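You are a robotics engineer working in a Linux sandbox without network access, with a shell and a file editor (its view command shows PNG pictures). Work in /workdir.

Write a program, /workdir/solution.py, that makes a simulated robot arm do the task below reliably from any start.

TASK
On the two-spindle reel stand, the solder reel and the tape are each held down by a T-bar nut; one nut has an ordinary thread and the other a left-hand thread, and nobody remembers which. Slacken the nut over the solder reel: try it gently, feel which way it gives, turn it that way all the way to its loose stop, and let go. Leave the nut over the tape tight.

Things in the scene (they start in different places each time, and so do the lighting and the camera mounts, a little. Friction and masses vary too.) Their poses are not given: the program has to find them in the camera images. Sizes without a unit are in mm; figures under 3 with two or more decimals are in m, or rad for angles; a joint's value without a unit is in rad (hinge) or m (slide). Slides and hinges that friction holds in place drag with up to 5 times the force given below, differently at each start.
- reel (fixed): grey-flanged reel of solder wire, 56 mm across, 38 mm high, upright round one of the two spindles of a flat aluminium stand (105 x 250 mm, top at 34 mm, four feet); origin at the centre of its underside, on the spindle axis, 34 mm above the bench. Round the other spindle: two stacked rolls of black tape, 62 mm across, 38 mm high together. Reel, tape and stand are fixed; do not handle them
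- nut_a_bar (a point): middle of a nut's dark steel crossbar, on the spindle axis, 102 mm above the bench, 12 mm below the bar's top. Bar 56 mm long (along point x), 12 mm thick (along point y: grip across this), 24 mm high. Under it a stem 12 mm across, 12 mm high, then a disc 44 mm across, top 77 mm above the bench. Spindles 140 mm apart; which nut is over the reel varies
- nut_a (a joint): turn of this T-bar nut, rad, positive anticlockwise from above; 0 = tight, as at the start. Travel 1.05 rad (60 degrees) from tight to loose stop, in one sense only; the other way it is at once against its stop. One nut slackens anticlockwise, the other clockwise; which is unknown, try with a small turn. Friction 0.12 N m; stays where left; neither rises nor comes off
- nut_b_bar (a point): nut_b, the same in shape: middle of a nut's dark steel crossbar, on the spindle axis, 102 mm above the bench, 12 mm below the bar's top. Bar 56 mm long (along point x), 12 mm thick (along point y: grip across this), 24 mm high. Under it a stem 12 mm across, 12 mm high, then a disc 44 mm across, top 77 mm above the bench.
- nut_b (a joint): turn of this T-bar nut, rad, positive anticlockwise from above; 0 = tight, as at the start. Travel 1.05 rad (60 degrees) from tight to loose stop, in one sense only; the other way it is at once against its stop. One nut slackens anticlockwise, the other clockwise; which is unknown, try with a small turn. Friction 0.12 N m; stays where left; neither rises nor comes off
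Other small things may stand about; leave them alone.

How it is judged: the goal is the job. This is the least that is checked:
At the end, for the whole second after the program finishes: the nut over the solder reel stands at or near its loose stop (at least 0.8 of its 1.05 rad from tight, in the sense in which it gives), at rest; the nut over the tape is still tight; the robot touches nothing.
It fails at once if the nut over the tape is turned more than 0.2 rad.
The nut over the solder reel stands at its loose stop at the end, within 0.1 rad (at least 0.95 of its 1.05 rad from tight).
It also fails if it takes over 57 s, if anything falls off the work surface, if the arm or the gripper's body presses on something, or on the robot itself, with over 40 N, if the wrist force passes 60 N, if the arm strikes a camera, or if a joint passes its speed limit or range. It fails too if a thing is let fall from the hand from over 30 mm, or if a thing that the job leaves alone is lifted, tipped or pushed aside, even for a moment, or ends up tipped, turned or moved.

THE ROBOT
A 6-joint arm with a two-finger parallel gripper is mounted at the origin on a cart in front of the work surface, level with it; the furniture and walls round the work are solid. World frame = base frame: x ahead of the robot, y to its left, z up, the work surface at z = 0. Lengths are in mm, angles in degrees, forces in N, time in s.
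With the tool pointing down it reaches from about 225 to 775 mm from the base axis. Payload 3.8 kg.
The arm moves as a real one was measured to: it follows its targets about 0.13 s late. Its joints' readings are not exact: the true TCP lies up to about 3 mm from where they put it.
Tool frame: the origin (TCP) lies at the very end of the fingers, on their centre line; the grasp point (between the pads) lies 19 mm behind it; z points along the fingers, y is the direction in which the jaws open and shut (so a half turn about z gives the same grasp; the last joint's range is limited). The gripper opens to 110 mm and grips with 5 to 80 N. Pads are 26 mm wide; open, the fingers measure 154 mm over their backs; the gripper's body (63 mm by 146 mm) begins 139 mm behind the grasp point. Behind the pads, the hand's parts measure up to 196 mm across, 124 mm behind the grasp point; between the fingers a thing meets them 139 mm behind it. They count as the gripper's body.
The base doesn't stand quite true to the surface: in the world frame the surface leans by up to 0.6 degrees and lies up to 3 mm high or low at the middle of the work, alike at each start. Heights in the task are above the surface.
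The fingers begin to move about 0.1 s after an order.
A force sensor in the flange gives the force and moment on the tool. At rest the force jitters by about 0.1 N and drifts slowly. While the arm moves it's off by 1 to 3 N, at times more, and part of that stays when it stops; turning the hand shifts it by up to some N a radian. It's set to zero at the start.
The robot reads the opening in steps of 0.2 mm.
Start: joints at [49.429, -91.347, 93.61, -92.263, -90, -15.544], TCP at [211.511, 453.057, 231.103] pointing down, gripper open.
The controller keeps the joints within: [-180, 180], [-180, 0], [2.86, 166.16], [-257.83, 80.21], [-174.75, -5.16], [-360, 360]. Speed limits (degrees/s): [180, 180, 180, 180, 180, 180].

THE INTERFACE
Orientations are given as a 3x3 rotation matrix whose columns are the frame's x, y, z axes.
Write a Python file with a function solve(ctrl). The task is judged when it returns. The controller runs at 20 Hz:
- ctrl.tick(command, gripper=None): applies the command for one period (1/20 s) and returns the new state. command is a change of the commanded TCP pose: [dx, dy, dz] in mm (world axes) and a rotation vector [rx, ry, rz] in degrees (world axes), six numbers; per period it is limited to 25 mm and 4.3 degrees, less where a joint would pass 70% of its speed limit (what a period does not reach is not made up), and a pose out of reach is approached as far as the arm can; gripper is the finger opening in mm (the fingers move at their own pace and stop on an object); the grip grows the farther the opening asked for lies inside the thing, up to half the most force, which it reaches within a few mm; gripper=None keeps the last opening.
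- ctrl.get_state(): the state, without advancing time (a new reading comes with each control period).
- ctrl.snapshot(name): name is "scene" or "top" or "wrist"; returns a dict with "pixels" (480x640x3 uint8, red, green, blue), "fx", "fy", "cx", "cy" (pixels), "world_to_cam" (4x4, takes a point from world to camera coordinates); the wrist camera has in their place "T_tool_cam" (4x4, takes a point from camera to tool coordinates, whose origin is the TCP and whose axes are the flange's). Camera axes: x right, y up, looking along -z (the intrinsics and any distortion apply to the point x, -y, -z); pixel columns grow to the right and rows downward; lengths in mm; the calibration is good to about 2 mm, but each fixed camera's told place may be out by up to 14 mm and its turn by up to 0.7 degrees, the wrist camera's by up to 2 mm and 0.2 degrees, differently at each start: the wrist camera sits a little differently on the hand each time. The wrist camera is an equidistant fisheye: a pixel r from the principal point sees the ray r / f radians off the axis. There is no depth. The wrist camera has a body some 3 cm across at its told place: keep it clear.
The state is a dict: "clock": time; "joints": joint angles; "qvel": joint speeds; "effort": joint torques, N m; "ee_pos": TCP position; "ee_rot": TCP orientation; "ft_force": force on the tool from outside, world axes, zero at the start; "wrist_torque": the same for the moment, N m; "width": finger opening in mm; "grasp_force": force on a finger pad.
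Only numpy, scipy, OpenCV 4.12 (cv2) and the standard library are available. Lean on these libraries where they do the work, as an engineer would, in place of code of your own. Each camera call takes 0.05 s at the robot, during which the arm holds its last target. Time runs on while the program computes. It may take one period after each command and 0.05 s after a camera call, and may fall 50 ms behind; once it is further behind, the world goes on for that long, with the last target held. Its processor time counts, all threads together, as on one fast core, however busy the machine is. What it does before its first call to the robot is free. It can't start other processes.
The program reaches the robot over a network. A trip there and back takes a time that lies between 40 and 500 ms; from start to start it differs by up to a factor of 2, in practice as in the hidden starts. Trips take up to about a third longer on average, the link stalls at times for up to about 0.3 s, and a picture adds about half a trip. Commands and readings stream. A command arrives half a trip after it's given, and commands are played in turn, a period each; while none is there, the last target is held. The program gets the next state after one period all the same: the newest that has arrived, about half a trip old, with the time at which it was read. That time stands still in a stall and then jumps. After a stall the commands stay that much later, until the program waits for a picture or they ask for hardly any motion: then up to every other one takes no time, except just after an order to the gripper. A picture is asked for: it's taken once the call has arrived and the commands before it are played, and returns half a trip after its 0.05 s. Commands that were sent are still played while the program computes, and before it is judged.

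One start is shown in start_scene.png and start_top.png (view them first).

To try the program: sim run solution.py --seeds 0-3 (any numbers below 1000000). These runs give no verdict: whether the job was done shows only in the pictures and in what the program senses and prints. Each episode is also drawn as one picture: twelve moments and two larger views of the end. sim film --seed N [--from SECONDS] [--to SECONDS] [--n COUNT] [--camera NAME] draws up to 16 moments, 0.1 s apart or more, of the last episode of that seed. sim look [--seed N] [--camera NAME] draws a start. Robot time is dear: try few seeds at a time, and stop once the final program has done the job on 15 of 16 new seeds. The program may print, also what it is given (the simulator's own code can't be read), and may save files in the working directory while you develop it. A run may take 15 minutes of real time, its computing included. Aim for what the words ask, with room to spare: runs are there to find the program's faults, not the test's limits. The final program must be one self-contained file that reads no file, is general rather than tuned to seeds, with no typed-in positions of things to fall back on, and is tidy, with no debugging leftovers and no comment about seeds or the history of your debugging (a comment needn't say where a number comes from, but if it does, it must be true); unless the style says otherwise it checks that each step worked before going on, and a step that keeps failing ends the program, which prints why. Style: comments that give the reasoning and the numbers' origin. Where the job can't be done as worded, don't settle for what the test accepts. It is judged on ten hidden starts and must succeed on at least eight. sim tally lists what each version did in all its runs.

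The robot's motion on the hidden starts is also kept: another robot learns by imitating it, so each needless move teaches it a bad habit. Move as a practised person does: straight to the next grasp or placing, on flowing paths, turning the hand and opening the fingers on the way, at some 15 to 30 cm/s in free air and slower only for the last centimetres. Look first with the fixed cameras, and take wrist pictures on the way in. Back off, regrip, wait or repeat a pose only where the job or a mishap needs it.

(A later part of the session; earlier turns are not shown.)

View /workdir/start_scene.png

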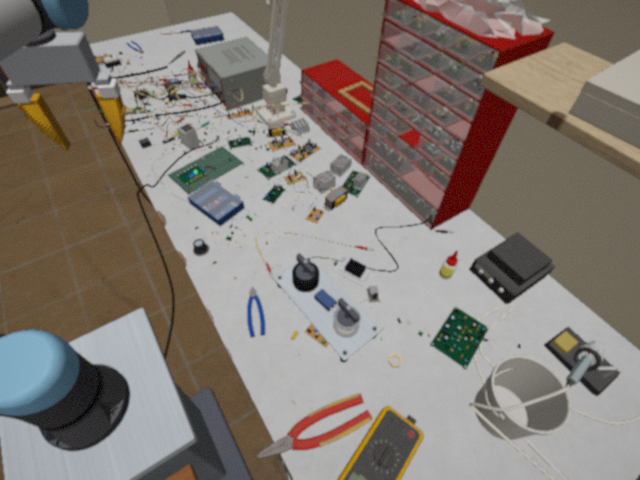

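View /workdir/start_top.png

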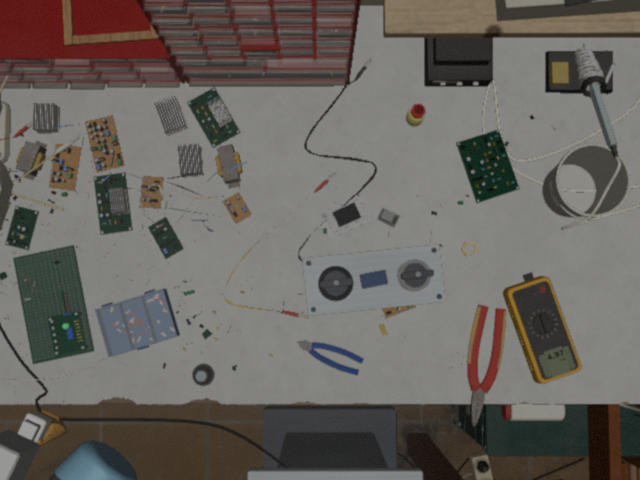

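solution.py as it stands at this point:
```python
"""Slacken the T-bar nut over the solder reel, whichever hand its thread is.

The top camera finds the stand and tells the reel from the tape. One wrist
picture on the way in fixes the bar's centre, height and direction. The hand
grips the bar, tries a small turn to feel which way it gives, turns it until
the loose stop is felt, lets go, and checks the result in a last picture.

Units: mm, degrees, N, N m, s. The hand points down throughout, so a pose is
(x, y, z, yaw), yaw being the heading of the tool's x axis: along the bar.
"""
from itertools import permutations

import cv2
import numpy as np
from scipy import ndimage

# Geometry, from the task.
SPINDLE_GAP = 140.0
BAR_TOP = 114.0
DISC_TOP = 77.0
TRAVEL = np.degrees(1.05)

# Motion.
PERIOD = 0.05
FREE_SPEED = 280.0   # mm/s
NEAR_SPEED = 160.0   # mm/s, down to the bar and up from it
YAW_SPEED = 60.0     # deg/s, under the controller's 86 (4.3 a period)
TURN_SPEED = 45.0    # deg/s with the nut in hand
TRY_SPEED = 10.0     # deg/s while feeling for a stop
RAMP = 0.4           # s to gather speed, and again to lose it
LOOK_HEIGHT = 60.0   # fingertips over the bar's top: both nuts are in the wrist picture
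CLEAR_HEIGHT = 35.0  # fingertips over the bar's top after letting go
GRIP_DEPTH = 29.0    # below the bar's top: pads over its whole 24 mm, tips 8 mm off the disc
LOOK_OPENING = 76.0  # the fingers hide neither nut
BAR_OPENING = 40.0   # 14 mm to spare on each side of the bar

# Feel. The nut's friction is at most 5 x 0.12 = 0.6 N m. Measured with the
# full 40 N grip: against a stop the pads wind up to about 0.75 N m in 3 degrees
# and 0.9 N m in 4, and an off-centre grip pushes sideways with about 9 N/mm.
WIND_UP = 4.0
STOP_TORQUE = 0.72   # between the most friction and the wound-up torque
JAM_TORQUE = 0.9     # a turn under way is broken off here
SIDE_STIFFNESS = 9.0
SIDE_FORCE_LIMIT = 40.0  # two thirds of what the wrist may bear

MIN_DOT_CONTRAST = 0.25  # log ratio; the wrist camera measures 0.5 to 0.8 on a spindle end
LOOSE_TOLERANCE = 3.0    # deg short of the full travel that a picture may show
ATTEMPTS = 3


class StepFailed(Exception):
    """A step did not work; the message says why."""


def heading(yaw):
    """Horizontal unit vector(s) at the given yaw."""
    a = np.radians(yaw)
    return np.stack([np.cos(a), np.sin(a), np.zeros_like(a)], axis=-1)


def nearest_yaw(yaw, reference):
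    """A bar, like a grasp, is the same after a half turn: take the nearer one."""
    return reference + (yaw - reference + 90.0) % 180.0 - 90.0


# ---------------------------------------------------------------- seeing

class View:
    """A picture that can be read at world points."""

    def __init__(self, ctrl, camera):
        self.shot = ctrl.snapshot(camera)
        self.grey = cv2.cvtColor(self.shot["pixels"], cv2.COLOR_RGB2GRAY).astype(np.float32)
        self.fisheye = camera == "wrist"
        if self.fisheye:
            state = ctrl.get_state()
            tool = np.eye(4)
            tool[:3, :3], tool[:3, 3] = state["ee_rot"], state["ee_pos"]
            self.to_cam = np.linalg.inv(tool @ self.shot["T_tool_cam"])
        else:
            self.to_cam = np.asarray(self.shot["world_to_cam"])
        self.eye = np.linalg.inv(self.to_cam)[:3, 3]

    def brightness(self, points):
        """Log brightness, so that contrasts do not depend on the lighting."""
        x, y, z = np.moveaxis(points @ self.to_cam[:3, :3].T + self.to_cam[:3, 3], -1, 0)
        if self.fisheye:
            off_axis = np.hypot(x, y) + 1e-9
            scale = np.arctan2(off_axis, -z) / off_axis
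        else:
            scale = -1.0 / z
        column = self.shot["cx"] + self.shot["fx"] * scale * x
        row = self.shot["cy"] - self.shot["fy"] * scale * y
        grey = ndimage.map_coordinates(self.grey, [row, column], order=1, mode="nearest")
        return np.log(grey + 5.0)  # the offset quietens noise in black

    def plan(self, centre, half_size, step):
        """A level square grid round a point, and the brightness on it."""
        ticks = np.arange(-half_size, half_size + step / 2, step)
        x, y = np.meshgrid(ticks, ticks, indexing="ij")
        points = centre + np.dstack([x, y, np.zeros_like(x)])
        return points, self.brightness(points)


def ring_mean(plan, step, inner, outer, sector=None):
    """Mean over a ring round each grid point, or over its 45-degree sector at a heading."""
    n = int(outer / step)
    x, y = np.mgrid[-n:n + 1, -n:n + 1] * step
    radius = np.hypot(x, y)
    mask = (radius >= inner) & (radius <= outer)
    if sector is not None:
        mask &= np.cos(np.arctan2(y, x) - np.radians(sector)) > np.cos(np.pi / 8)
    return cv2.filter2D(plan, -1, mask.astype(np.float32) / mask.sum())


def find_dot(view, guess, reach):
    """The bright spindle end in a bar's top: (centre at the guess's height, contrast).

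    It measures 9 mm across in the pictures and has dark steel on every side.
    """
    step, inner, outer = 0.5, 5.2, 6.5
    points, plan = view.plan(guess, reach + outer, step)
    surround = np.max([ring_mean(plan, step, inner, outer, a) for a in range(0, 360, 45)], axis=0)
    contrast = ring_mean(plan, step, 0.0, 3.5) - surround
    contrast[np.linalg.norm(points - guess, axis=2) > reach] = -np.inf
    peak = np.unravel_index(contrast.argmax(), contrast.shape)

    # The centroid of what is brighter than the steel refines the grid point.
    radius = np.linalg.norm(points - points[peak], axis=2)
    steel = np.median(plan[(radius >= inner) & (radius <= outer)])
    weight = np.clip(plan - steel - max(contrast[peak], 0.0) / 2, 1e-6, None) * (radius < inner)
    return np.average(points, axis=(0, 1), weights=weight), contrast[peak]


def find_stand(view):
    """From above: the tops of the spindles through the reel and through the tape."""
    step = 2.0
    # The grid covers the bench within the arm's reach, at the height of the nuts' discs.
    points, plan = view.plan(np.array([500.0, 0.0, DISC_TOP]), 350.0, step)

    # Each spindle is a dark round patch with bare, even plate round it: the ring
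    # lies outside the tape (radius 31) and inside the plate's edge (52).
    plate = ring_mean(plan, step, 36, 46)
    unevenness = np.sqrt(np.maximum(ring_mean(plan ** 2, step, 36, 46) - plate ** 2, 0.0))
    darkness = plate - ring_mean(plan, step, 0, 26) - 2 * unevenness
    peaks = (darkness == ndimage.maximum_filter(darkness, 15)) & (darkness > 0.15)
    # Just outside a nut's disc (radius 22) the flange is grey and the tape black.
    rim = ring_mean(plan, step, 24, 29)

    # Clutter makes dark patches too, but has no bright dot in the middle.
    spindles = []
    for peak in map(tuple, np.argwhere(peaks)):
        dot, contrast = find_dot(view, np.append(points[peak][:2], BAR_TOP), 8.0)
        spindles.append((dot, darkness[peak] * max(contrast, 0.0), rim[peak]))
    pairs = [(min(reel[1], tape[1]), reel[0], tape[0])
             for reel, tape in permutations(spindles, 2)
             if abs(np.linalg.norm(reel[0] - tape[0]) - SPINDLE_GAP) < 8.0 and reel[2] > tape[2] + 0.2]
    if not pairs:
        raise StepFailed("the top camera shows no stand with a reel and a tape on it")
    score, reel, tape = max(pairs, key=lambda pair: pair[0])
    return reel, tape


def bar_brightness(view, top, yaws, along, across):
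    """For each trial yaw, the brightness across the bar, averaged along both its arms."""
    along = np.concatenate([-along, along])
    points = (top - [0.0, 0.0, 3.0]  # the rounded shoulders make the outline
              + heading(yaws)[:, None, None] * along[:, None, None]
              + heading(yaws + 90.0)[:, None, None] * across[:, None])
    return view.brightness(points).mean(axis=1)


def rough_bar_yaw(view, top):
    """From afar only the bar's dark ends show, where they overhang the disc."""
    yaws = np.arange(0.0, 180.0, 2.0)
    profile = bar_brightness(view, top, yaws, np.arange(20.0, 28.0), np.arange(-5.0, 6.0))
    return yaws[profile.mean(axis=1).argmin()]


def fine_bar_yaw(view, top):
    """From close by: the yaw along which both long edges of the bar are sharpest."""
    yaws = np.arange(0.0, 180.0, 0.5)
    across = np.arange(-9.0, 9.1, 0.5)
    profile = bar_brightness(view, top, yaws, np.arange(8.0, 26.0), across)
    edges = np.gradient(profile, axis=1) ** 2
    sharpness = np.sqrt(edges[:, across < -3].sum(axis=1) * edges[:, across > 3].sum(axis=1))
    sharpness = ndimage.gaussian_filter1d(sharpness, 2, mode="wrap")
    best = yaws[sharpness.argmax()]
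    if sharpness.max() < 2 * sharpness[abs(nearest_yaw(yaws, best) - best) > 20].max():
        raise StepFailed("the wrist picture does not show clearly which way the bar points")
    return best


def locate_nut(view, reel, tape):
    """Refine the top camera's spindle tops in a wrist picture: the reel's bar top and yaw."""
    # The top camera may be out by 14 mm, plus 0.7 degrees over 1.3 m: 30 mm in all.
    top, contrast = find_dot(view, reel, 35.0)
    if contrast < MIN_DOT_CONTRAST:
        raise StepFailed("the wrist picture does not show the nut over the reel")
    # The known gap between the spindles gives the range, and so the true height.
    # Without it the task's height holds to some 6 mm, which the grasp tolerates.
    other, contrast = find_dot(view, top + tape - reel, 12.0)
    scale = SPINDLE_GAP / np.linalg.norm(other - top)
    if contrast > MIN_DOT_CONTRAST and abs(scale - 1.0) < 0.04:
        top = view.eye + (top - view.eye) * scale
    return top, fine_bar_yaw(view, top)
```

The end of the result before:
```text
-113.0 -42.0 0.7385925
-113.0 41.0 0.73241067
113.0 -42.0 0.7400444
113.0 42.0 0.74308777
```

```bash
cd /workdir; python3 - <<'E'
s=open('solution.py').read()
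old=s[s.index("    # Clutter makes dark"):s.index("def bar_brightness")]
new='''    # Clutter makes dark patches too, but lacks the bright dot and the screws.
    spindles = []
    for peak in map(tuple, np.argwhere(peaks)):
        dot, contrast = find_dot(view, np.append(points[peak][:2], BAR_TOP), 8.0)
        spindles.append(Spindle(dot, contrast, rim[peak]))
    pairs = [(min(reel.contrast, tape.contrast, screw_contrast(view, reel.top, tape.top)), reel.top, tape.top)
             for reel, tape in permutations(spindles, 2)
             if abs(np.linalg.norm(reel.top - tape.top) - SPINDLE_GAP) < 8.0 and reel.rim > tape.rim + 0.2]
    score, reel, tape = max(pairs, key=lambda pair: pair[0], default=(0.0, None, None))
    if score < MIN_CONTRAST:
        raise StepFailed("the top camera shows no stand with a reel and a tape on it")
    return reel, tape


'''
s=s.replace(old,new)
s=s.replace('''def find_stand(view):''','''def screw_contrast(view, one, other):
    """How dark the plate's corner screws are, if these two spindle tops are the stand's.

    The screws' places, 113 mm along and 42 mm across from the middle, were
    measured in the top camera's pictures.
    """
    middle = np.append((one + other)[:2] / 2, PLATE_TOP)
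    along = (other - one) / np.linalg.norm(other - one)
    across = np.cross([0.0, 0.0, 1.0], along)
    contrasts = []
    for a, b in product((-113.0, 113.0), (-42.0, 42.0)):
        _, patch = view.plan(middle + a * along + b * across, 7.0, 1.0)
        contrasts.append(np.median(patch) - patch[4:-4, 4:-4].min())
    return sorted(contrasts)[1]  # one of the four may be hidden


def find_stand(view):''')
s=s.replace("from itertools import permutations","from collections import namedtuple\nfrom itertools import permutations, product")
s=s.replace("DISC_TOP = 77.0\n","DISC_TOP = 77.0\nPLATE_TOP = 34.0\n")
s=s.replace("MIN_DOT_CONTRAST = 0.25  # log ratio; the wrist camera measures 0.5 to 0.8 on a spindle end\nLOOSE_TOLERANCE = 3.0    # deg short of the full travel that a picture may show\nATTEMPTS = 3\n",
"# Checks.\nMIN_CONTRAST = 0.18    # log ratio; spindle ends and screws measure 0.35 and more\nLOOSE_TOLERANCE = 3.0  # deg short of the full travel that a picture may show\nREPLY_TIME = 2.5       # s; well over a slow trip, a stall and the arm's lag together\nATTEMPTS = 3\n\nSpindle = namedtuple(\"Spindle\", \"top contrast rim\")\n").replace("MIN_DOT_CONTRAST","MIN_CONTRAST")
s+='''

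def look_again(view, top):
    """The bar's top and yaw once more, its place being known to a few mm."""
    top, contrast = find_dot(view, top, 10.0)
    if contrast < MIN_CONTRAST:
        raise StepFailed("the wrist picture no longer shows the nut")
    return top, fine_bar_yaw(view, top)


# ---------------------------------------------------------------- moving

class Arm:
    """Streams smooth moves and keeps the commanded pose.

    What is felt comes back over half a second after the command that caused it,
    too late to steer by. So moves are planned to safe ends, and readings are
    judged once they have caught up.
    """

    def __init__(self, ctrl):
        self.ctrl = ctrl
        self.state = ctrl.get_state()
        self.pose = np.append(self.state["ee_pos"], self.yaw_read())

    def yaw_read(self):
        x_axis = self.state["ee_rot"][:, 0]
        return np.degrees(np.arctan2(x_axis[1], x_axis[0]))

    def caught_up(self):
        """Whether the readings are those of the hand at its commanded yaw."""
        return abs(nearest_yaw(self.yaw_read(), self.pose[3]) - self.pose[3]) < 0.3

    def resistance(self, sense):
        """The torque against a turn in this sense (+1 is anticlockwise from above)."""
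        return -sense * self.state["wrist_torque"][2]

    def step(self, pose, opening=None):
        change = pose - self.pose
        self.state = self.ctrl.tick([*change[:3], 0.0, 0.0, change[3]], opening)
        self.pose = pose

    def hold(self, seconds, opening=None):
        for _ in range(round(seconds / PERIOD)):
            self.step(self.pose, opening)

    def wait_for(self, condition, failure, opening=None):
        for _ in range(round(REPLY_TIME / PERIOD)):
            if condition():
                return
            self.step(self.pose, opening)
        raise StepFailed(failure)

    def move(self, position, yaw, speed=NEAR_SPEED, yaw_speed=YAW_SPEED, ramp=RAMP,
             opening=None, lead=1, guard=None):
        """Move with soft ends. With lead > 1, x, y and yaw arrive ahead of z.

        guard is called every period, and breaks the move off by raising.
        """
        start = self.pose
        change = np.append(position, yaw) - start
        seconds = max(np.linalg.norm(change[:3]) / speed, lead * abs(change[3]) / yaw_speed, PERIOD)
        speeds = np.convolve(np.ones(int(np.ceil(seconds / PERIOD))), np.hanning(round(ramp / PERIOD)))[1:-1]
        for done in np.cumsum(speeds) / speeds.sum():
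            lined_up = 1.0 - (1.0 - done) ** lead
            self.step(start + change * [lined_up, lined_up, done, lined_up], opening)
            if guard:
                guard()

    def wrist_view(self):
        self.hold(0.2)  # the arm is 0.13 s late: let it arrive, or picture and pose disagree
        return View(self.ctrl, "wrist")


def grip(arm, top, yaw):
    """Come down astride the bar and close on it. Returns where the TCP is best held."""
    arm.move(top - [0.0, 0.0, GRIP_DEPTH], yaw, opening=BAR_OPENING, lead=3)
    arm.wait_for(lambda: arm.state["grasp_force"] > 35.0, "the fingers closed on nothing", opening=0.0)
    arm.hold(0.1)  # for the sideways force to settle
    # The pads give a little: the 12 mm bar reads 10 mm.
    if not 8.0 < arm.state["width"] < 14.0:
        raise StepFailed(f"the fingers stopped {arm.state['width']:.1f} mm apart, not on the bar's flats")
    # Yield to the sideways push, so that the hand turns about the spindle.
    across = heading(yaw + 90.0)
    shift = np.clip(arm.state["ft_force"] @ across / SIDE_STIFFNESS, -3.0, 3.0)
    return arm.pose[:3] + shift * across


def meets_stop(arm, centre, yaw, sense):
    """Turn gently to this yaw, and say whether more than friction resists."""
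    arm.move(centre, yaw, yaw_speed=TRY_SPEED, ramp=RAMP / 2)
    return feels_stop(arm, sense)


def feels_stop(arm, sense):
    """Wait for the feel of the turn just commanded: is the nut against a stop?"""
    def blocked():
        return arm.resistance(sense) > STOP_TORQUE

    arm.wait_for(lambda: blocked() or arm.caught_up(), "the hand did not follow its turn")
    return blocked()


def turn_to_stop(arm, centre, loose_yaw, sense):
    """Turn the nut through its travel in one sweep, ending lightly against the stop."""
    def guard():
        if np.linalg.norm(arm.state["ft_force"]) > SIDE_FORCE_LIMIT:
            raise StepFailed("the hand is not turning about the spindle")
        short = sense * (loose_yaw - nearest_yaw(arm.yaw_read(), arm.pose[3]))
        if arm.resistance(sense) > JAM_TORQUE and short > LOOSE_TOLERANCE:
            raise StepFailed(f"the nut jammed {short:.0f} degrees short of its loose stop")

    arm.move(centre, loose_yaw + sense * WIND_UP, yaw_speed=TURN_SPEED, guard=guard)
    if not (feels_stop(arm, sense) or meets_stop(arm, centre, arm.pose[3] + sense * WIND_UP, sense)):
        raise StepFailed("no stop was felt at the end of the travel")


def let_go(arm, top):
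    """Open, and rise clear of the bar."""
    arm.hold(0.2, opening=BAR_OPENING)  # the fingers start 0.1 s after the order
    arm.move(np.append(arm.pose[:2], top[2] + CLEAR_HEIGHT), arm.pose[3])


# ---------------------------------------------------------------- the job

def slacken(ctrl):
    arm = Arm(ctrl)
    overhead = View(ctrl, "top")
    reel, tape = find_stand(overhead)
    yaw = nearest_yaw(rough_bar_yaw(overhead, reel), arm.pose[3])
    arm.move(reel + [0.0, 0.0, LOOK_HEIGHT], yaw, speed=FREE_SPEED, opening=LOOK_OPENING)

    top, yaw = locate_nut(arm.wrist_view(), reel, tape)
    yaw = tight_yaw = nearest_yaw(yaw, arm.pose[3])

    for _ in range(ATTEMPTS):
        stop_felt = False
        try:
            centre = grip(arm, top, yaw)
            if abs(yaw - tight_yaw) > 2 * WIND_UP:
                sense = np.sign(yaw - tight_yaw)  # an earlier attempt has shown which way it gives
            else:
                # Try the ordinary way first. If that is blocked, the thread is left-handed.
                sense = -1 if meets_stop(arm, centre, yaw + WIND_UP, +1) else +1
            turn_to_stop(arm, centre, tight_yaw + sense * TRAVEL, sense)
            stop_felt = True
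        except StepFailed as mishap:
            print(f"Letting go to look again: {mishap}.")
        let_go(arm, top)

        # The pads could have slipped round the bar, so see where it really stands.
        top, yaw = look_again(arm.wrist_view(), top)
        yaw = nearest_yaw(yaw, tight_yaw)
        turned = yaw - tight_yaw
        if ctrl.get_state()["width"] < BAR_OPENING - 5.0:
            raise StepFailed("the fingers did not open")
        if stop_felt and abs(turned) > TRAVEL - LOOSE_TOLERANCE:
            return turned
    raise StepFailed(f"after {ATTEMPTS} attempts the nut is {abs(turned):.0f} degrees from tight, "
                     "and its loose stop is not confirmed")


def solve(ctrl):
    try:
        turned = slacken(ctrl)
    except StepFailed as reason:
        print(f"Stopped: {reason}.")
    else:
        way = "anticlockwise" if turned > 0 else "clockwise"
        print(f"The nut over the reel is at its loose stop, {abs(turned):.1f} degrees {way} from tight.")
'''
open('solution.py','w').write(s)
E
python3 ttop.py | cut -c1-110 | head -31
cat > mkdev.sh <<'X'
(cat solution.py; cat <<'E'

import pickle,time
_solve=solve
class Rec:
    def __init__(s,c): s.c=c; s.log=[]; s.pics=[]
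    def get_state(s): return s.c.get_state()
    def tick(s,cmd,g=None):
        st=s.c.tick(cmd,g); s.log.append((cmd,g,st)); return st
    def snapshot(s,n):
        im=s.c.snapshot(n); s.pics.append((im,s.c.get_state())); return im
def solve(ctrl):
    r=Rec(ctrl); _solve(r); f='/workdir/data/r_%d.pkl'%time.time_ns(); print(f); pickle.dump((r.log,r.pics),open(f,'wb'))
E
) > dev.py
X
sh mkdev.sh; sim run dev.py --seeds 7-10
```

```text
[0.42] [3.6, 4.6] tops/01.png [563.5  -75.24 114.  ] [560.23  65.58 114.  ] 102.0 0.127
[0.52 0.02 0.01] [4.64, 3.62] tops/02.png [503.76 -74.41 114.  ] [539.27  59.18 114.  ] 80.0 0.093
[0.48] [4.69, 3.15] tops/03.png [497.71  44.46 114.  ] [507.26 -94.01 114.  ] 108.0 0.092
[0.46 0.02 0.01] [3.29, 4.54] tops/04.png [576.46 110.3  114.  ] [539.   -25.55 114.  ] 78.0 0.111
[0.5  0.01] [4.57, 3.22] tops/05.png [553.86  22.23 114.  ] [572.61 158.79 114.  ] 70.0 0.086
[0.44] [4.58, 3.88] tops/06.png [539.   -60.49 114.  ] [554.48  76.91 114.  ] 92.0 0.09
[0.5] [3.23, 4.55] tops/07.png [572.2  197.99 114.  ] [547.04  58.82 114.  ] 80.0 0.089
[0.57 0.01 0.01] [4.6, 2.97] tops/08.png [579.03  36.19 114.  ] [ 582.5  -102.73  114.  ] 80.0 0.093
[0.57 0.06 0.03] [3.5, 4.55] tops/09.png [587.37 -91.9  114.  ] [562.49  44.38 114.  ] 108.0 0.084
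[ 0.35 -0.01 -0.18] [3.73, 4.73] tops/10.png [603.07  65.33 114.  ] [572.76 -68.75 114.  ] 90.0 0.069
[0.52 0.02 0.01] [3.16, 4.58] tops/11.png [499.71  93.22 114.  ] [452.57 -39.92 114.  ] 72.0 0.099
[0.6  0.02] [3.17, 4.63] tops/12.png [512.41  25.08 114.  ] [494.6  161.52 114.  ] 104.0 0.088
[0.43 0.01 0.  ] [4.65, 3.88] tops/13.png [575.64  22.88 114.  ] [596.83 161.75 114.  ] 78.0 0.069
[0.52 0.04 0.02] [4.64, 3.25] tops/14.png [535.81  71.94 114.  ] [574.22 -64.16 114.  ] 106.0 0.086
[0.44 0.03] [3.9, 4.58] tops/15.png [578.25 152.82 114.  ] [534.79  18.69 114.  ] 82.0 0.081
[0.55 0.01 0.01] [4.64, 3.35] tops/16.png [541.81 -56.79 114.  ] [556.28  80.39 114.  ] 78.0 0.084
[0.41 0.02] [3.77, 4.55] tops/17.png [589.31  33.35 114.  ] [ 578.77 -107.78  114.  ] 72.0 0.086
[ 0.56  0.02 -0.03] [3.2, 4.61] tops/18.png [544.31 128.76 114.  ] [505.29  -3.49 114.  ] 60.0 0.084
[0.4] [3.83, 4.64] tops/19.png [544.95 181.7  114.  ] [505.52  49.99 114.  ] 86.0 0.088
[0.47 0.09 0.03] [3.5, 4.54] tops/20.png [517.26 -32.63 114.  ] [512.29 106.12 114.  ] 80.0 0.076
[ 0.37 -0.03] [4.55, 3.94] tops/21.png [523.01  -1.72 114.  ] [565.33 129.37 114.  ] 68.0 0.088
[0.5  0.02] [4.6, 2.97] tops/22.png [495.8   41.03 114.  ] [508.22 -96.3  114.  ] 108.0 0.089
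[0.49] [4.7, 3.38] tops/23.png [541.51  10.11 114.  ] [582.31 141.71 114.  ] 80.0 0.093
[0.37 0.01] [3.82, 4.68] tops/24.png [528.79 -68.18 114.  ] [529.09  72.12 114.  ] 94.0 0.078
[0.39] [3.76, 4.56] tops/25.png [513.88  19.34 114.  ] [ 498.5  -117.85  114.  ] 84.0 0.082
[0.37 0.01 0.01] [4.71, 3.74] tops/26.png [517.37  56.83 114.  ] [538.13 -81.01 114.  ] 110.0 0.099
[0.51 0.03] [4.62, 3.31] tops/27.png [556.39 -55.68 114.  ] [576.2   79.96 114.  ] 82.0 0.107
[0.55] [4.55, 3.09] tops/28.png [551.24  57.57 114.  ] [593.76 191.85 114.  ] 68.0 0.079
[0.5  0.01 0.01] [3.1, 4.66] tops/29.png [485.44  98.38 114.  ] [461.92 -38.71 114.  ] 72.0 0.09
[0.54 0.01] [3.8, 4.57] tops/30.png [524.18 -56.71 114.  ] [517.79  81.57 114.  ] 100.0 0.078
[0.41 0.02 0.01] [4.56, 3.85] [515.69 -88.21 114.  ] 94.0 [   23.07  -530.81 -1413.39]
seed 7: ran (10.78 s, 0.27 s of it while the program computed)
  peaks (forces smoothed over 0.04 s; joint_speed as a share of its limit): {'wrist_N': 12.06, 'joint_speed': 0.25}
  printed:
    The nut over the reel is at its loose stop, 60.5 degrees anticlockwise from tight.
    /workdir/data/r_1799219383595023226.pkl
seed 8: ran (10.81 s, 0.23 s of it while the program computed)
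  peaks (forces smoothed over 0.04 s; joint_speed as a share of its limit): {'wrist_N': 22.11, 'joint_speed': 0.24}
  printed:
    The nut over the reel is at its loose stop, 60.5 degrees clockwise from tight.
    /workdir/data/r_1799219384115138098.pkl
seed 9: ran (12.42 s, 0.2 s of it while the program computed)
  peaks (forces smoothed over 0.04 s; joint_speed as a share of its limit): {'wrist_N': 19.85, 'joint_speed': 0.3}
  printed:
    The nut over the reel is at its loose stop, 60.0 degrees clockwise from tight.
    /workdir/data/r_1799219384729054387.pkl
seed 10: ran (11.79 s, 0.23 s of it while the program computed)
  peaks (forces smoothed over 0.04 s; joint_speed as a share of its limit): {'wrist_N': 14.9, 'joint_speed': 0.25}
  printed:
    The nut over the reel is at its loose stop, 60.5 degrees anticlockwise from tight.
    /workdir/data/r_1799219383976590309.pkl
seed 7 drawn, picture: /workdir/pics/film_10_7.png
seed 8 drawn, picture: /workdir/pics/film_10_8.png
seed 9 drawn, picture: /workdir/pics/film_10_9.png
seed 10 drawn, picture: /workdir/pics/film_10_10.png
4 run
```

```bash
cd /workdir; cat > tr.py <<'E'
import pickle,glob,sys,numpy as np
np.set_printoptions(precision=2,suppress=True,linewidth=200)
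for f in sys.argv[1:]:
    log,p=pickle.load(open(f,'rb')); print(f); c=0
    for i,(cmd,g,s) in enumerate(log):
        c+=cmd[5]; R=s['ee_rot']
        if i>50 and i%3==0: print('%.2f'%s['clock'],g,'v %.0f cmd %.1f yaw %.1f'%(20*np.linalg.norm(cmd[:3]),c-115.03,np.degrees(np.arctan2(R[1,0],R[0,0]))),s['ee_pos'],R.T@s['ft_force'],'%.2f w %.1f %.0f'%(s['wrist_torque'][2],s['width'],s['grasp_force']))
E
python3 tr.py data/r_1799219384115138098.pkl data/r_1799219383976590309.pkl
```

View /workdir/pics/film_10_8.png

```text
data/r_1799219384115138098.pkl
3.60 40.0 v 9 cmd -102.0 yaw -102.0 [568.54   4.82 173.98] [-0.41 -0.67  0.12] -0.01 w 75.9 0
3.77 40.0 v 123 cmd -102.2 yaw -102.0 [568.57   4.81 173.99] [-0.4  -0.7   0.26] -0.00 w 75.9 0
3.92 40.0 v 156 cmd -102.4 yaw -102.0 [568.64   4.95 173.67] [-1.19 -0.6   0.07] 0.00 w 69.3 0
4.01 40.0 v 155 cmd -102.5 yaw -102.1 [568.97   5.59 171.07] [ 0.19 -0.51 -1.2 ] -0.01 w 45.6 0
4.21 40.0 v 120 cmd -102.5 yaw -102.3 [570.39   9.95 148.55] [-0.26  0.21 -0.22] 0.00 w 40.1 0
4.35 40.0 v 8 cmd -102.5 yaw -102.4 [570.98  12.12 126.89] [-0.66 -0.66  0.2 ] -0.01 w 39.9 0
4.51 0.0 v 0 cmd -102.5 yaw -102.5 [571.09  12.96 103.27] [ 0.13 -1.19  0.14] -0.01 w 39.9 0
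4.65 0.0 v 0 cmd -102.5 yaw -102.5 [570.86  13.12  91.09] [-0.29 -0.79  0.22] -0.01 w 39.9 0
4.78 0.0 v 0 cmd -102.5 yaw -102.5 [571.01  13.09  88.88] [-1.08 -0.82  0.23] -0.00 w 23.1 0
4.96 None v 0 cmd -102.5 yaw -102.5 [569.46  13.46  88.37] [  0.33  17.74 -10.69] -0.16 w 10.0 40
5.11 None v 5 cmd -101.8 yaw -102.5 [569.46  13.45  88.38] [  0.7   17.83 -10.5 ] -0.15 w 10.0 40
5.25 None v 5 cmd -100.3 yaw -102.5 [569.46  13.45  88.38] [  0.67  17.79 -10.67] -0.16 w 10.0 40
5.40 None v 5 cmd -98.8 yaw -102.3 [569.43  13.46  88.39] [ 0.79 16.98 -9.99] -0.25 w 10.0 40
5.54 None v 0 cmd -98.5 yaw -101.3 [569.3   13.52  88.43] [-0.53 11.67 -6.5 ] -0.50 w 10.2 40
5.68 None v 0 cmd -98.5 yaw -99.9 [569.13  13.55  88.48] [-0.55  5.52 -2.73] -0.76 w 10.4 41
5.86 None v 0 cmd -100.2 yaw -98.7 [569.    13.55  88.51] [-0.38  0.69 -0.45] -0.95 w 10.8 41
5.98 None v 0 cmd -106.2 yaw -98.6 [568.99  13.56  88.51] [-0.39  0.6  -0.68] -0.98 w 10.8 41
6.16 None v 0 cmd -112.8 yaw -99.5 [568.99  13.56  88.51] [-0.23  0.24 -0.65] -0.77 w 10.6 41
6.31 None v 0 cmd -119.4 yaw -103.2 [569.    13.52  88.55] [-1.17  1.75 -1.82] 0.16 w 10.0 40
6.46 None v 0 cmd -126.0 yaw -109.3 [568.89  13.55  88.54] [ 0.5   2.79 -1.87] 0.19 w 10.0 40
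6.58 None v 0 cmd -132.6 yaw -114.4 [568.79  13.59  88.54] [ 0.82  4.96 -2.22] 0.21 w 10.0 40
6.75 None v 0 cmd -139.2 yaw -122.1 [568.66  13.66  88.53] [ 1.66  6.52 -4.05] 0.22 w 10.0 40
6.88 None v 0 cmd -145.8 yaw -127.6 [568.57  13.73  88.52] [ 3.15  7.12 -4.72] 0.22 w 10.0 40
7.04 None v 0 cmd -152.4 yaw -134.9 [568.47  13.84  88.52] [ 3.31 10.08 -5.14] 0.24 w 10.0 40
7.21 None v 0 cmd -159.0 yaw -141.9 [568.38  13.95  88.51] [ 5.79 10.54 -6.09] 0.23 w 10.0 40
7.36 None v 0 cmd -164.9 yaw -148.1 [568.31  14.05  88.49] [ 7.48 10.81 -6.77] 0.22 w 10.0 40
7.52 None v 0 cmd -166.7 yaw -155.0 [568.25  14.18  88.49] [ 8.03 11.92 -7.91] 0.24 w 10.0 40
7.67 None v 0 cmd -166.7 yaw -161.5 [568.22  14.3   88.48] [ 9.71 12.18 -7.68] 0.25 w 10.0 40
7.77 None v 0 cmd -166.7 yaw -164.6 [568.22  14.35  88.47] [ 9.19 12.3  -6.72] 0.52 w 10.2 40
7.96 40.0 v 0 cmd -166.7 yaw -166.4 [568.24  14.35  88.46] [ 9.6  10.98 -6.9 ] 0.84 w 10.6 41
8.11 None v 9 cmd -166.7 yaw -166.6 [568.25  14.36  88.46] [ 9.79 10.62 -7.34] 0.86 w 10.6 41
8.24 None v 123 cmd -166.7 yaw -166.6 [568.66  14.05  88.52] [-0.3   3.03 -0.1 ] 0.05 w 17.5 0
8.41 None v 160 cmd -166.7 yaw -166.7 [569.15  13.52  88.7 ] [0.29 3.4  0.65] 0.05 w 39.3 0
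8.56 None v 123 cmd -166.7 yaw -166.7 [568.95  13.54  93.78] [1.47 3.57 1.67] 0.04 w 39.9 0
8.71 None v 9 cmd -166.7 yaw -166.7 [569.15  13.51 112.22] [0.41 3.71 1.03] 0.05 w 39.9 0
8.86 None v 0 cmd -166.7 yaw -166.7 [569.39  13.47 135.15] [-0.26  4.6  -0.18] 0.06 w 39.9 0
data/r_1799219383976590309.pkl
3.81 40.0 v 37 cmd -92.0 yaw -92.0 [580.8   33.31 173.99] [ 0.15 -0.09  0.25] 0.01 w 75.9 0
3.97 40.0 v 151 cmd -92.3 yaw -92.0 [580.81  33.31 174.01] [ 0.2  -0.01 -0.04] 0.00 w 75.9 0
4.07 40.0 v 159 cmd -92.4 yaw -92.0 [580.81  33.32 174.01] [ 0.02 -0.18  0.23] -0.00 w 75.9 0
4.17 40.0 v 159 cmd -92.5 yaw -92.0 [580.81  33.32 174.01] [ 0.15 -0.1  -0.08] 0.00 w 75.9 0
4.42 40.0 v 79 cmd -92.5 yaw -92.1 [581.6   32.12 166.65] [ 1.5   0.34 -1.24] 0.05 w 42.8 0
4.56 0.0 v 0 cmd -92.5 yaw -92.3 [582.41  30.07 148.11] [ 1.53  0.24 -0.52] 0.04 w 40.1 0
4.71 0.0 v 0 cmd -92.5 yaw -92.4 [582.99  28.71 125.67] [ 1.02 -0.04  1.11] 0.03 w 39.9 0
4.80 0.0 v 0 cmd -92.5 yaw -92.5 [583.13  28.35 111.38] [ 1.53  0.54 -1.02] 0.05 w 39.9 0
4.80 0.0 v 0 cmd -92.5 yaw -92.5 [583.13  28.35 111.38] [ 1.53  0.54 -1.02] 0.05 w 39.9 0
5.12 0.0 v 0 cmd -92.5 yaw -92.5 [582.95  28.19  87.08] [0.74 0.91 0.08] 0.03 w 28.5 0
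5.22 0.0 v 0 cmd -92.5 yaw -92.5 [583.03  28.18  86.81] [ 0.9   2.33 -2.11] 0.10 w 10.0 40
5.46 None v 0 cmd -92.3 yaw -92.5 [583.03  28.18  86.8 ] [ 0.86  2.62 -2.06] 0.12 w 10.0 40
5.54 None v 1 cmd -90.8 yaw -92.5 [583.04  28.18  86.81] [ 0.84  2.6  -2.24] 0.11 w 10.0 40
5.76 None v 1 cmd -89.3 yaw -92.5 [583.03  28.18  86.8 ] [ 0.68  2.62 -2.25] 0.11 w 10.0 40
5.92 None v 0 cmd -88.5 yaw -92.5 [583.04  28.18  86.8 ] [ 0.63  2.35 -2.28] 0.07 w 10.0 40
6.07 None v 0 cmd -88.5 yaw -91.6 [583.02  28.18  86.81] [ 0.15  1.72 -1.35] -0.27 w 10.0 40
6.22 None v 0 cmd -88.5 yaw -90.2 [582.99  28.17  86.81] [-0.13  1.12 -0.69] -0.56 w 10.2 40
6.37 None v 0 cmd -88.5 yaw -88.9 [582.99  28.17  86.81] [-0.15 -0.35 -0.27] -0.56 w 10.2 40
6.52 None v 0 cmd -87.9 yaw -88.6 [582.99  28.17  86.81] [-0.08 -0.58 -0.75] -0.56 w 10.2 40
6.63 None v 0 cmd -82.9 yaw -88.5 [582.99  28.17  86.81] [ 0.15 -0.8  -0.85] -0.55 w 10.2 40
6.81 None v 0 cmd -76.2 yaw -88.5 [582.99  28.17  86.81] [-0.08 -0.82 -0.95] -0.55 w 10.2 40
6.94 None v 0 cmd -69.6 yaw -88.3 [583.    28.17  86.82] [ 0.07 -0.91 -0.72] -0.56 w 10.2 40
7.12 None v 0 cmd -62.9 yaw -84.8 [583.06  28.16  86.82] [ 1.   -2.05  0.61] -0.55 w 10.2 40
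7.27 None v 0 cmd -56.2 yaw -78.7 [583.18  28.16  86.83] [ 2.15 -2.81  0.83] -0.53 w 10.2 40
7.41 None v 0 cmd -49.5 yaw -72.5 [583.3   28.2   86.83] [ 1.74 -4.45  1.69] -0.54 w 10.2 40
7.56 None v 0 cmd -42.8 yaw -66.7 [583.41  28.24  86.85] [ 2.96 -4.76  3.27] -0.52 w 10.2 40
7.72 None v 0 cmd -36.1 yaw -59.4 [583.54  28.31  86.86] [ 4.12 -6.75  3.22] -0.55 w 10.2 40
7.85 None v 0 cmd -30.1 yaw -53.9 [583.63  28.37  86.87] [ 5.03 -7.84  4.76] -0.54 w 10.2 40
7.92 None v 0 cmd -28.3 yaw -50.6 [583.69  28.41  86.86] [ 6.31 -8.16  4.49] -0.54 w 10.2 40
8.17 None v 0 cmd -28.3 yaw -41.2 [583.81  28.55  86.89] [ 7.   -9.38  4.65] -0.54 w 10.4 40
8.28 None v 0 cmd -28.3 yaw -36.0 [583.88  28.63  86.9 ] [ 8.54 -9.09  5.28] -0.54 w 10.4 40
8.46 None v 0 cmd -28.3 yaw -30.0 [583.96  28.74  86.91] [ 9.51 -9.39  6.18] -0.55 w 10.4 40
8.58 None v 0 cmd -28.3 yaw -28.7 [583.94  28.76  86.91] [ 9.63 -8.65  5.13] -0.77 w 10.6 41
8.72 40.0 v 0 cmd -28.3 yaw -28.4 [583.94  28.76  86.92] [ 9.53 -8.53  5.2 ] -0.80 w 10.6 41
8.91 None v 37 cmd -28.3 yaw -28.4 [583.95  28.76  86.92] [ 9.34 -8.06  4.89] -0.81 w 10.6 41
9.06 None v 151 cmd -28.3 yaw -28.4 [583.95  28.76  86.93] [ 9.4  -8.3   5.01] -0.81 w 10.6 41
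9.18 None v 160 cmd -28.3 yaw -28.3 [582.84  28.25  86.66] [1.24 2.07 0.21] 0.07 w 31.0 0
9.35 None v 80 cmd -28.3 yaw -28.3 [582.68  28.2   87.26] [1.63 1.53 1.6 ] 0.07 w 39.7 0
9.51 None v 0 cmd -28.3 yaw -28.3 [582.55  28.22  97.7 ] [1.44 1.8  1.7 ] 0.06 w 39.9 0
9.67 None v 0 cmd -28.3 yaw -28.3 [582.85  28.17 120.61] [ 1.11  1.1  -0.68] 0.07 w 39.9 0
```

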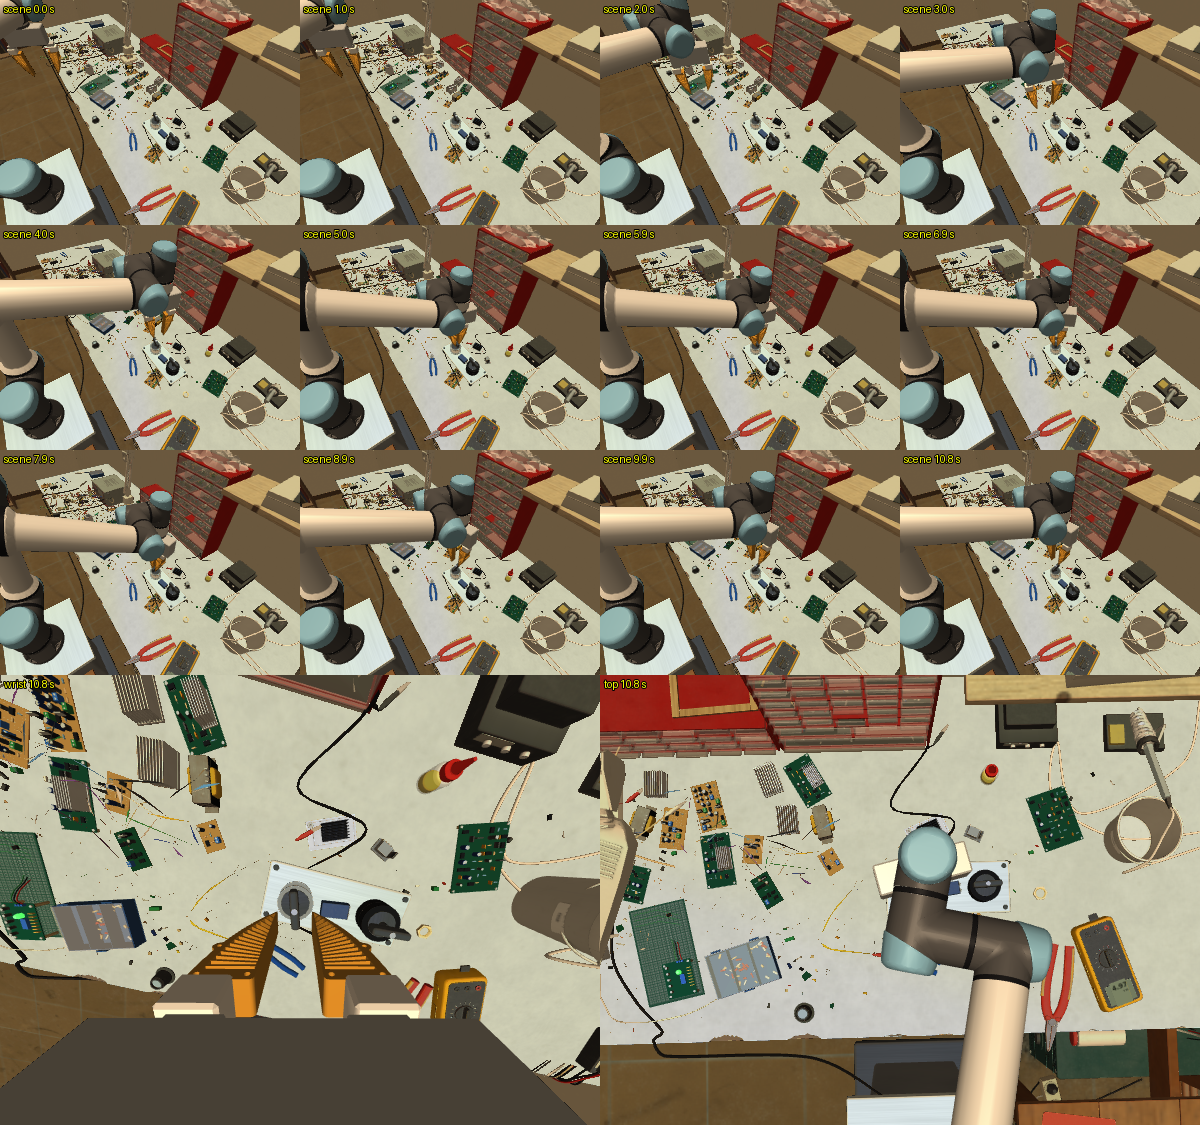

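```bash
cd /workdir; python3 - <<'E'
s=open('solution.py').read()
def rep(a,b):
    global s
    assert s.count(a)==1,a
    s=s.replace(a,b)
rep('''message says why."""
''','''message says why."""


class Jammed(StepFailed):
    """The nut refused to turn before the end of its travel."""
''')
rep('raise StepFailed(f"the nut jammed','raise Jammed(f"the nut jammed')
rep("    arm.move(centre, loose_yaw + sense * WIND_UP, yaw_speed=TURN_SPEED, guard=guard)\n",
    "    # The long ramp has the hand already slowing when the stop comes.\n    arm.move(centre, loose_yaw + sense * WIND_UP, yaw_speed=TURN_SPEED, ramp=2 * RAMP, guard=guard)\n    # If the pads have crept on the bar, the stop lies a little farther on.\n")
rep(s[s.index("    for _ in range(ATTEMPTS):"):s.index("        let_go(arm, top)\n")],'''    sense = None
    for _ in range(ATTEMPTS):
        mishap = None
        try:
            centre = grip(arm, top, yaw)
            if sense is None:
                # Try the ordinary way first. If that is blocked, the thread is left-handed.
                sense = -1 if meets_stop(arm, centre, yaw + WIND_UP, +1) else +1
            turn_to_stop(arm, centre, tight_yaw + sense * TRAVEL, sense)
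        except StepFailed as failure:
            mishap = failure
            print(f"Letting go to look again: {mishap}.")
''')
rep('''        if stop_felt and abs(turned) > TRAVEL - LOOSE_TOLERANCE:
            return turned
''','''        if mishap is None and abs(turned) > TRAVEL - LOOSE_TOLERANCE:
            return turned
        if isinstance(mishap, Jammed) and sense * turned < WIND_UP:
            sense = -sense  # it never left the tight stop: the feel was misjudged
''')
rep("below the bar's top: pads over its whole 24 mm, tips 8 mm off the disc","below the bar's top: grasp point near its middle, tips 8 mm off the disc")
rep("covers the bench within the arm's reach,","covers the bench in front of the robot,")
open('solution.py','w').write(s)
open('fault.py','w').write(s.replace("sense = -1 if meets_stop(arm, centre, yaw + WIND_UP, +1) else +1","sense = +1 if meets_stop(arm, centre, yaw + WIND_UP, +1) else -1"))
E
sim run fault.py --seeds 8,10
```

```text
seed 8: ran (13.82 s, 0.12 s of it while the program computed)
  peaks (forces smoothed over 0.04 s; joint_speed as a share of its limit): {'wrist_N': 22.72, 'joint_speed': 0.24}
  printed:
    Letting go to look again: the nut jammed 56 degrees short of its loose stop.
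    The nut over the reel is at its loose stop, 61.0 degrees clockwise from tight.
seed 10: ran (17.3 s, 0.16 s of it while the program computed)
  peaks (forces smoothed over 0.04 s; joint_speed as a share of its limit): {'wrist_N': 12.31, 'joint_speed': 0.25}
  printed:
    Letting go to look again: the nut jammed 55 degrees short of its loose stop.
    The nut over the reel is at its loose stop, 60.5 degrees anticlockwise from tight.
seed 8 drawn, picture: /workdir/pics/film_12_8.png
seed 10 drawn, picture: /workdir/pics/film_12_10.png
2 run
```

```bash
cd /workdir; sim run solution.py --seeds 100-107 | grep -v drawn
```

```text
seed 100: ran (12.02 s, 0.15 s of it while the program computed)
  peaks (forces smoothed over 0.04 s; joint_speed as a share of its limit): {'wrist_N': 19.72, 'joint_speed': 0.24}
  printed:
    The nut over the reel is at its loose stop, 60.5 degrees clockwise from tight.
seed 101: ran (10.97 s, 0.23 s of it while the program computed)
  peaks (forces smoothed over 0.04 s; joint_speed as a share of its limit): {'wrist_N': 18.87, 'joint_speed': 0.29}
  printed:
    The nut over the reel is at its loose stop, 60.0 degrees anticlockwise from tight.
seed 102: ran (11.88 s, 0.16 s of it while the program computed)
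  peaks (forces smoothed over 0.04 s; joint_speed as a share of its limit): {'wrist_N': 10.85, 'joint_speed': 0.27}
  printed:
    The nut over the reel is at its loose stop, 59.5 degrees clockwise from tight.
seed 103: ran (12.5 s, 0.17 s of it while the program computed)
  peaks (forces smoothed over 0.04 s; joint_speed as a share of its limit): {'wrist_N': 33.64, 'joint_speed': 0.33}
  printed:
    The nut over the reel is at its loose stop, 60.5 degrees clockwise from tight.
seed 104: ran (12.19 s, 0.15 s of it while the program computed)
  peaks (forces smoothed over 0.04 s; joint_speed as a share of its limit): {'wrist_N': 15.29, 'joint_speed': 0.24}
  printed:
    The nut over the reel is at its loose stop, 60.5 degrees clockwise from tight.
seed 105: ran (11.15 s, 0.14 s of it while the program computed)
  peaks (forces smoothed over 0.04 s; joint_speed as a share of its limit): {'wrist_N': 26.95, 'joint_speed': 0.24}
  printed:
    The nut over the reel is at its loose stop, 60.5 degrees clockwise from tight.
seed 106: ran (11.34 s, 0.17 s of it while the program computed)
  peaks (forces smoothed over 0.04 s; joint_speed as a share of its limit): {'wrist_N': 26.16, 'joint_speed': 0.25}
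  printed:
    The nut over the reel is at its loose stop, 60.5 degrees anticlockwise from tight.
seed 107: ran (11.37 s, 0.17 s of it while the program computed)
  peaks (forces smoothed over 0.04 s; joint_speed as a share of its limit): {'wrist_N': 16.34, 'joint_speed': 0.35}
  printed:
    The nut over the reel is at its loose stop, 60.5 degrees anticlockwise from tight.
8 run
```

```bash
cd /workdir; sh mkdev.sh; sim run dev.py --seeds 103,105,106 | grep -v drawn; cat > off.py <<'E'
import pickle,glob,numpy as np,cv2
np.set_printoptions(precision=2,suppress=True,linewidth=200)
ims=[]
for f in sorted(glob.glob('data/r_*')):
    log,p=pickle.load(open(f,'rb')); g=[s for c,o,s in log if s['grasp_force']>35]
    F=lambda s:s['ee_rot'].T@s['ft_force']; y=lambda s:np.degrees(np.arctan2(s['ee_rot'][1,0],s['ee_rot'][0,0]))
    print(f[-12:],'grip',F(g[3]),'end',F(g[-3]),'turn %.0f'%(y(g[-3])-y(g[3])),'z %.1f'%g[3]['ee_pos'][2],'max %.1f'%max(np.linalg.norm(s['ft_force']) for s in g), np.asarray(p[1][0]['T_tool_cam'])[:3,3])
    ims.append(cv2.resize(p[1][0]['pixels'][245:305,235:395,::-1],None,fx=5,fy=3,interpolation=2))
cv2.imwrite('m.png',np.vstack(ims))
E
python3 off.py
```

View /workdir/m.png

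```text
seed 103: ran (12.46 s, 0.21 s of it while the program computed)
  peaks (forces smoothed over 0.04 s; joint_speed as a share of its limit): {'wrist_N': 34.09, 'joint_speed': 0.33}
  printed:
    The nut over the reel is at its loose stop, 60.5 degrees clockwise from tight.
    /workdir/data/r_1799219515137401713.pkl
seed 105: ran (11.22 s, 0.22 s of it while the program computed)
  peaks (forces smoothed over 0.04 s; joint_speed as a share of its limit): {'wrist_N': 26.89, 'joint_speed': 0.24}
  printed:
    The nut over the reel is at its loose stop, 60.0 degrees clockwise from tight.
    /workdir/data/r_1799219514487166827.pkl
seed 106: ran (11.33 s, 0.2 s of it while the program computed)
  peaks (forces smoothed over 0.04 s; joint_speed as a share of its limit): {'wrist_N': 26.01, 'joint_speed': 0.25}
  printed:
    The nut over the reel is at its loose stop, 60.0 degrees anticlockwise from tight.
    /workdir/data/r_1799219514489395379.pkl
3 run
95023226.pkl grip [ 0.72 10.2  -7.16] end [-1.6  -1.28 -0.06] turn 64 z 87.5 max 12.8 [ -83.65   -6.04 -221.02]
76590309.pkl grip [ 0.86  2.62 -2.06] end [ 9.44 -8.19  4.84] turn 64 z 86.8 max 14.8 [ -83.65   -6.04 -221.02]
15138098.pkl grip [  0.62  17.54 -10.55] end [ 9.79 10.62 -7.34] turn -64 z 88.4 max 20.8 [ -83.65   -6.04 -221.02]
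29054387.pkl grip [-3.86 17.29 -8.47] end [ 2.53  0.16 -0.59] turn -64 z 88.2 max 20.0 [ -83.65   -6.04 -221.02]
87166827.pkl grip [  2.7   22.06 -14.46] end [-2.43 -2.98  1.44] turn -64 z 86.6 max 27.1 [ -83.65   -6.04 -221.02]
89395379.pkl grip [  0.56  22.76 -14.74] end [ 4.93 -3.65  4.52] turn 64 z 88.1 max 27.2 [ -83.65   -6.04 -221.02]
37401713.pkl grip [-3.83 18.07 -9.76] end [ 16.74  22.5  -17.47] turn -64 z 87.0 max 34.2 [ -83.65   -6.04 -221.02]
```

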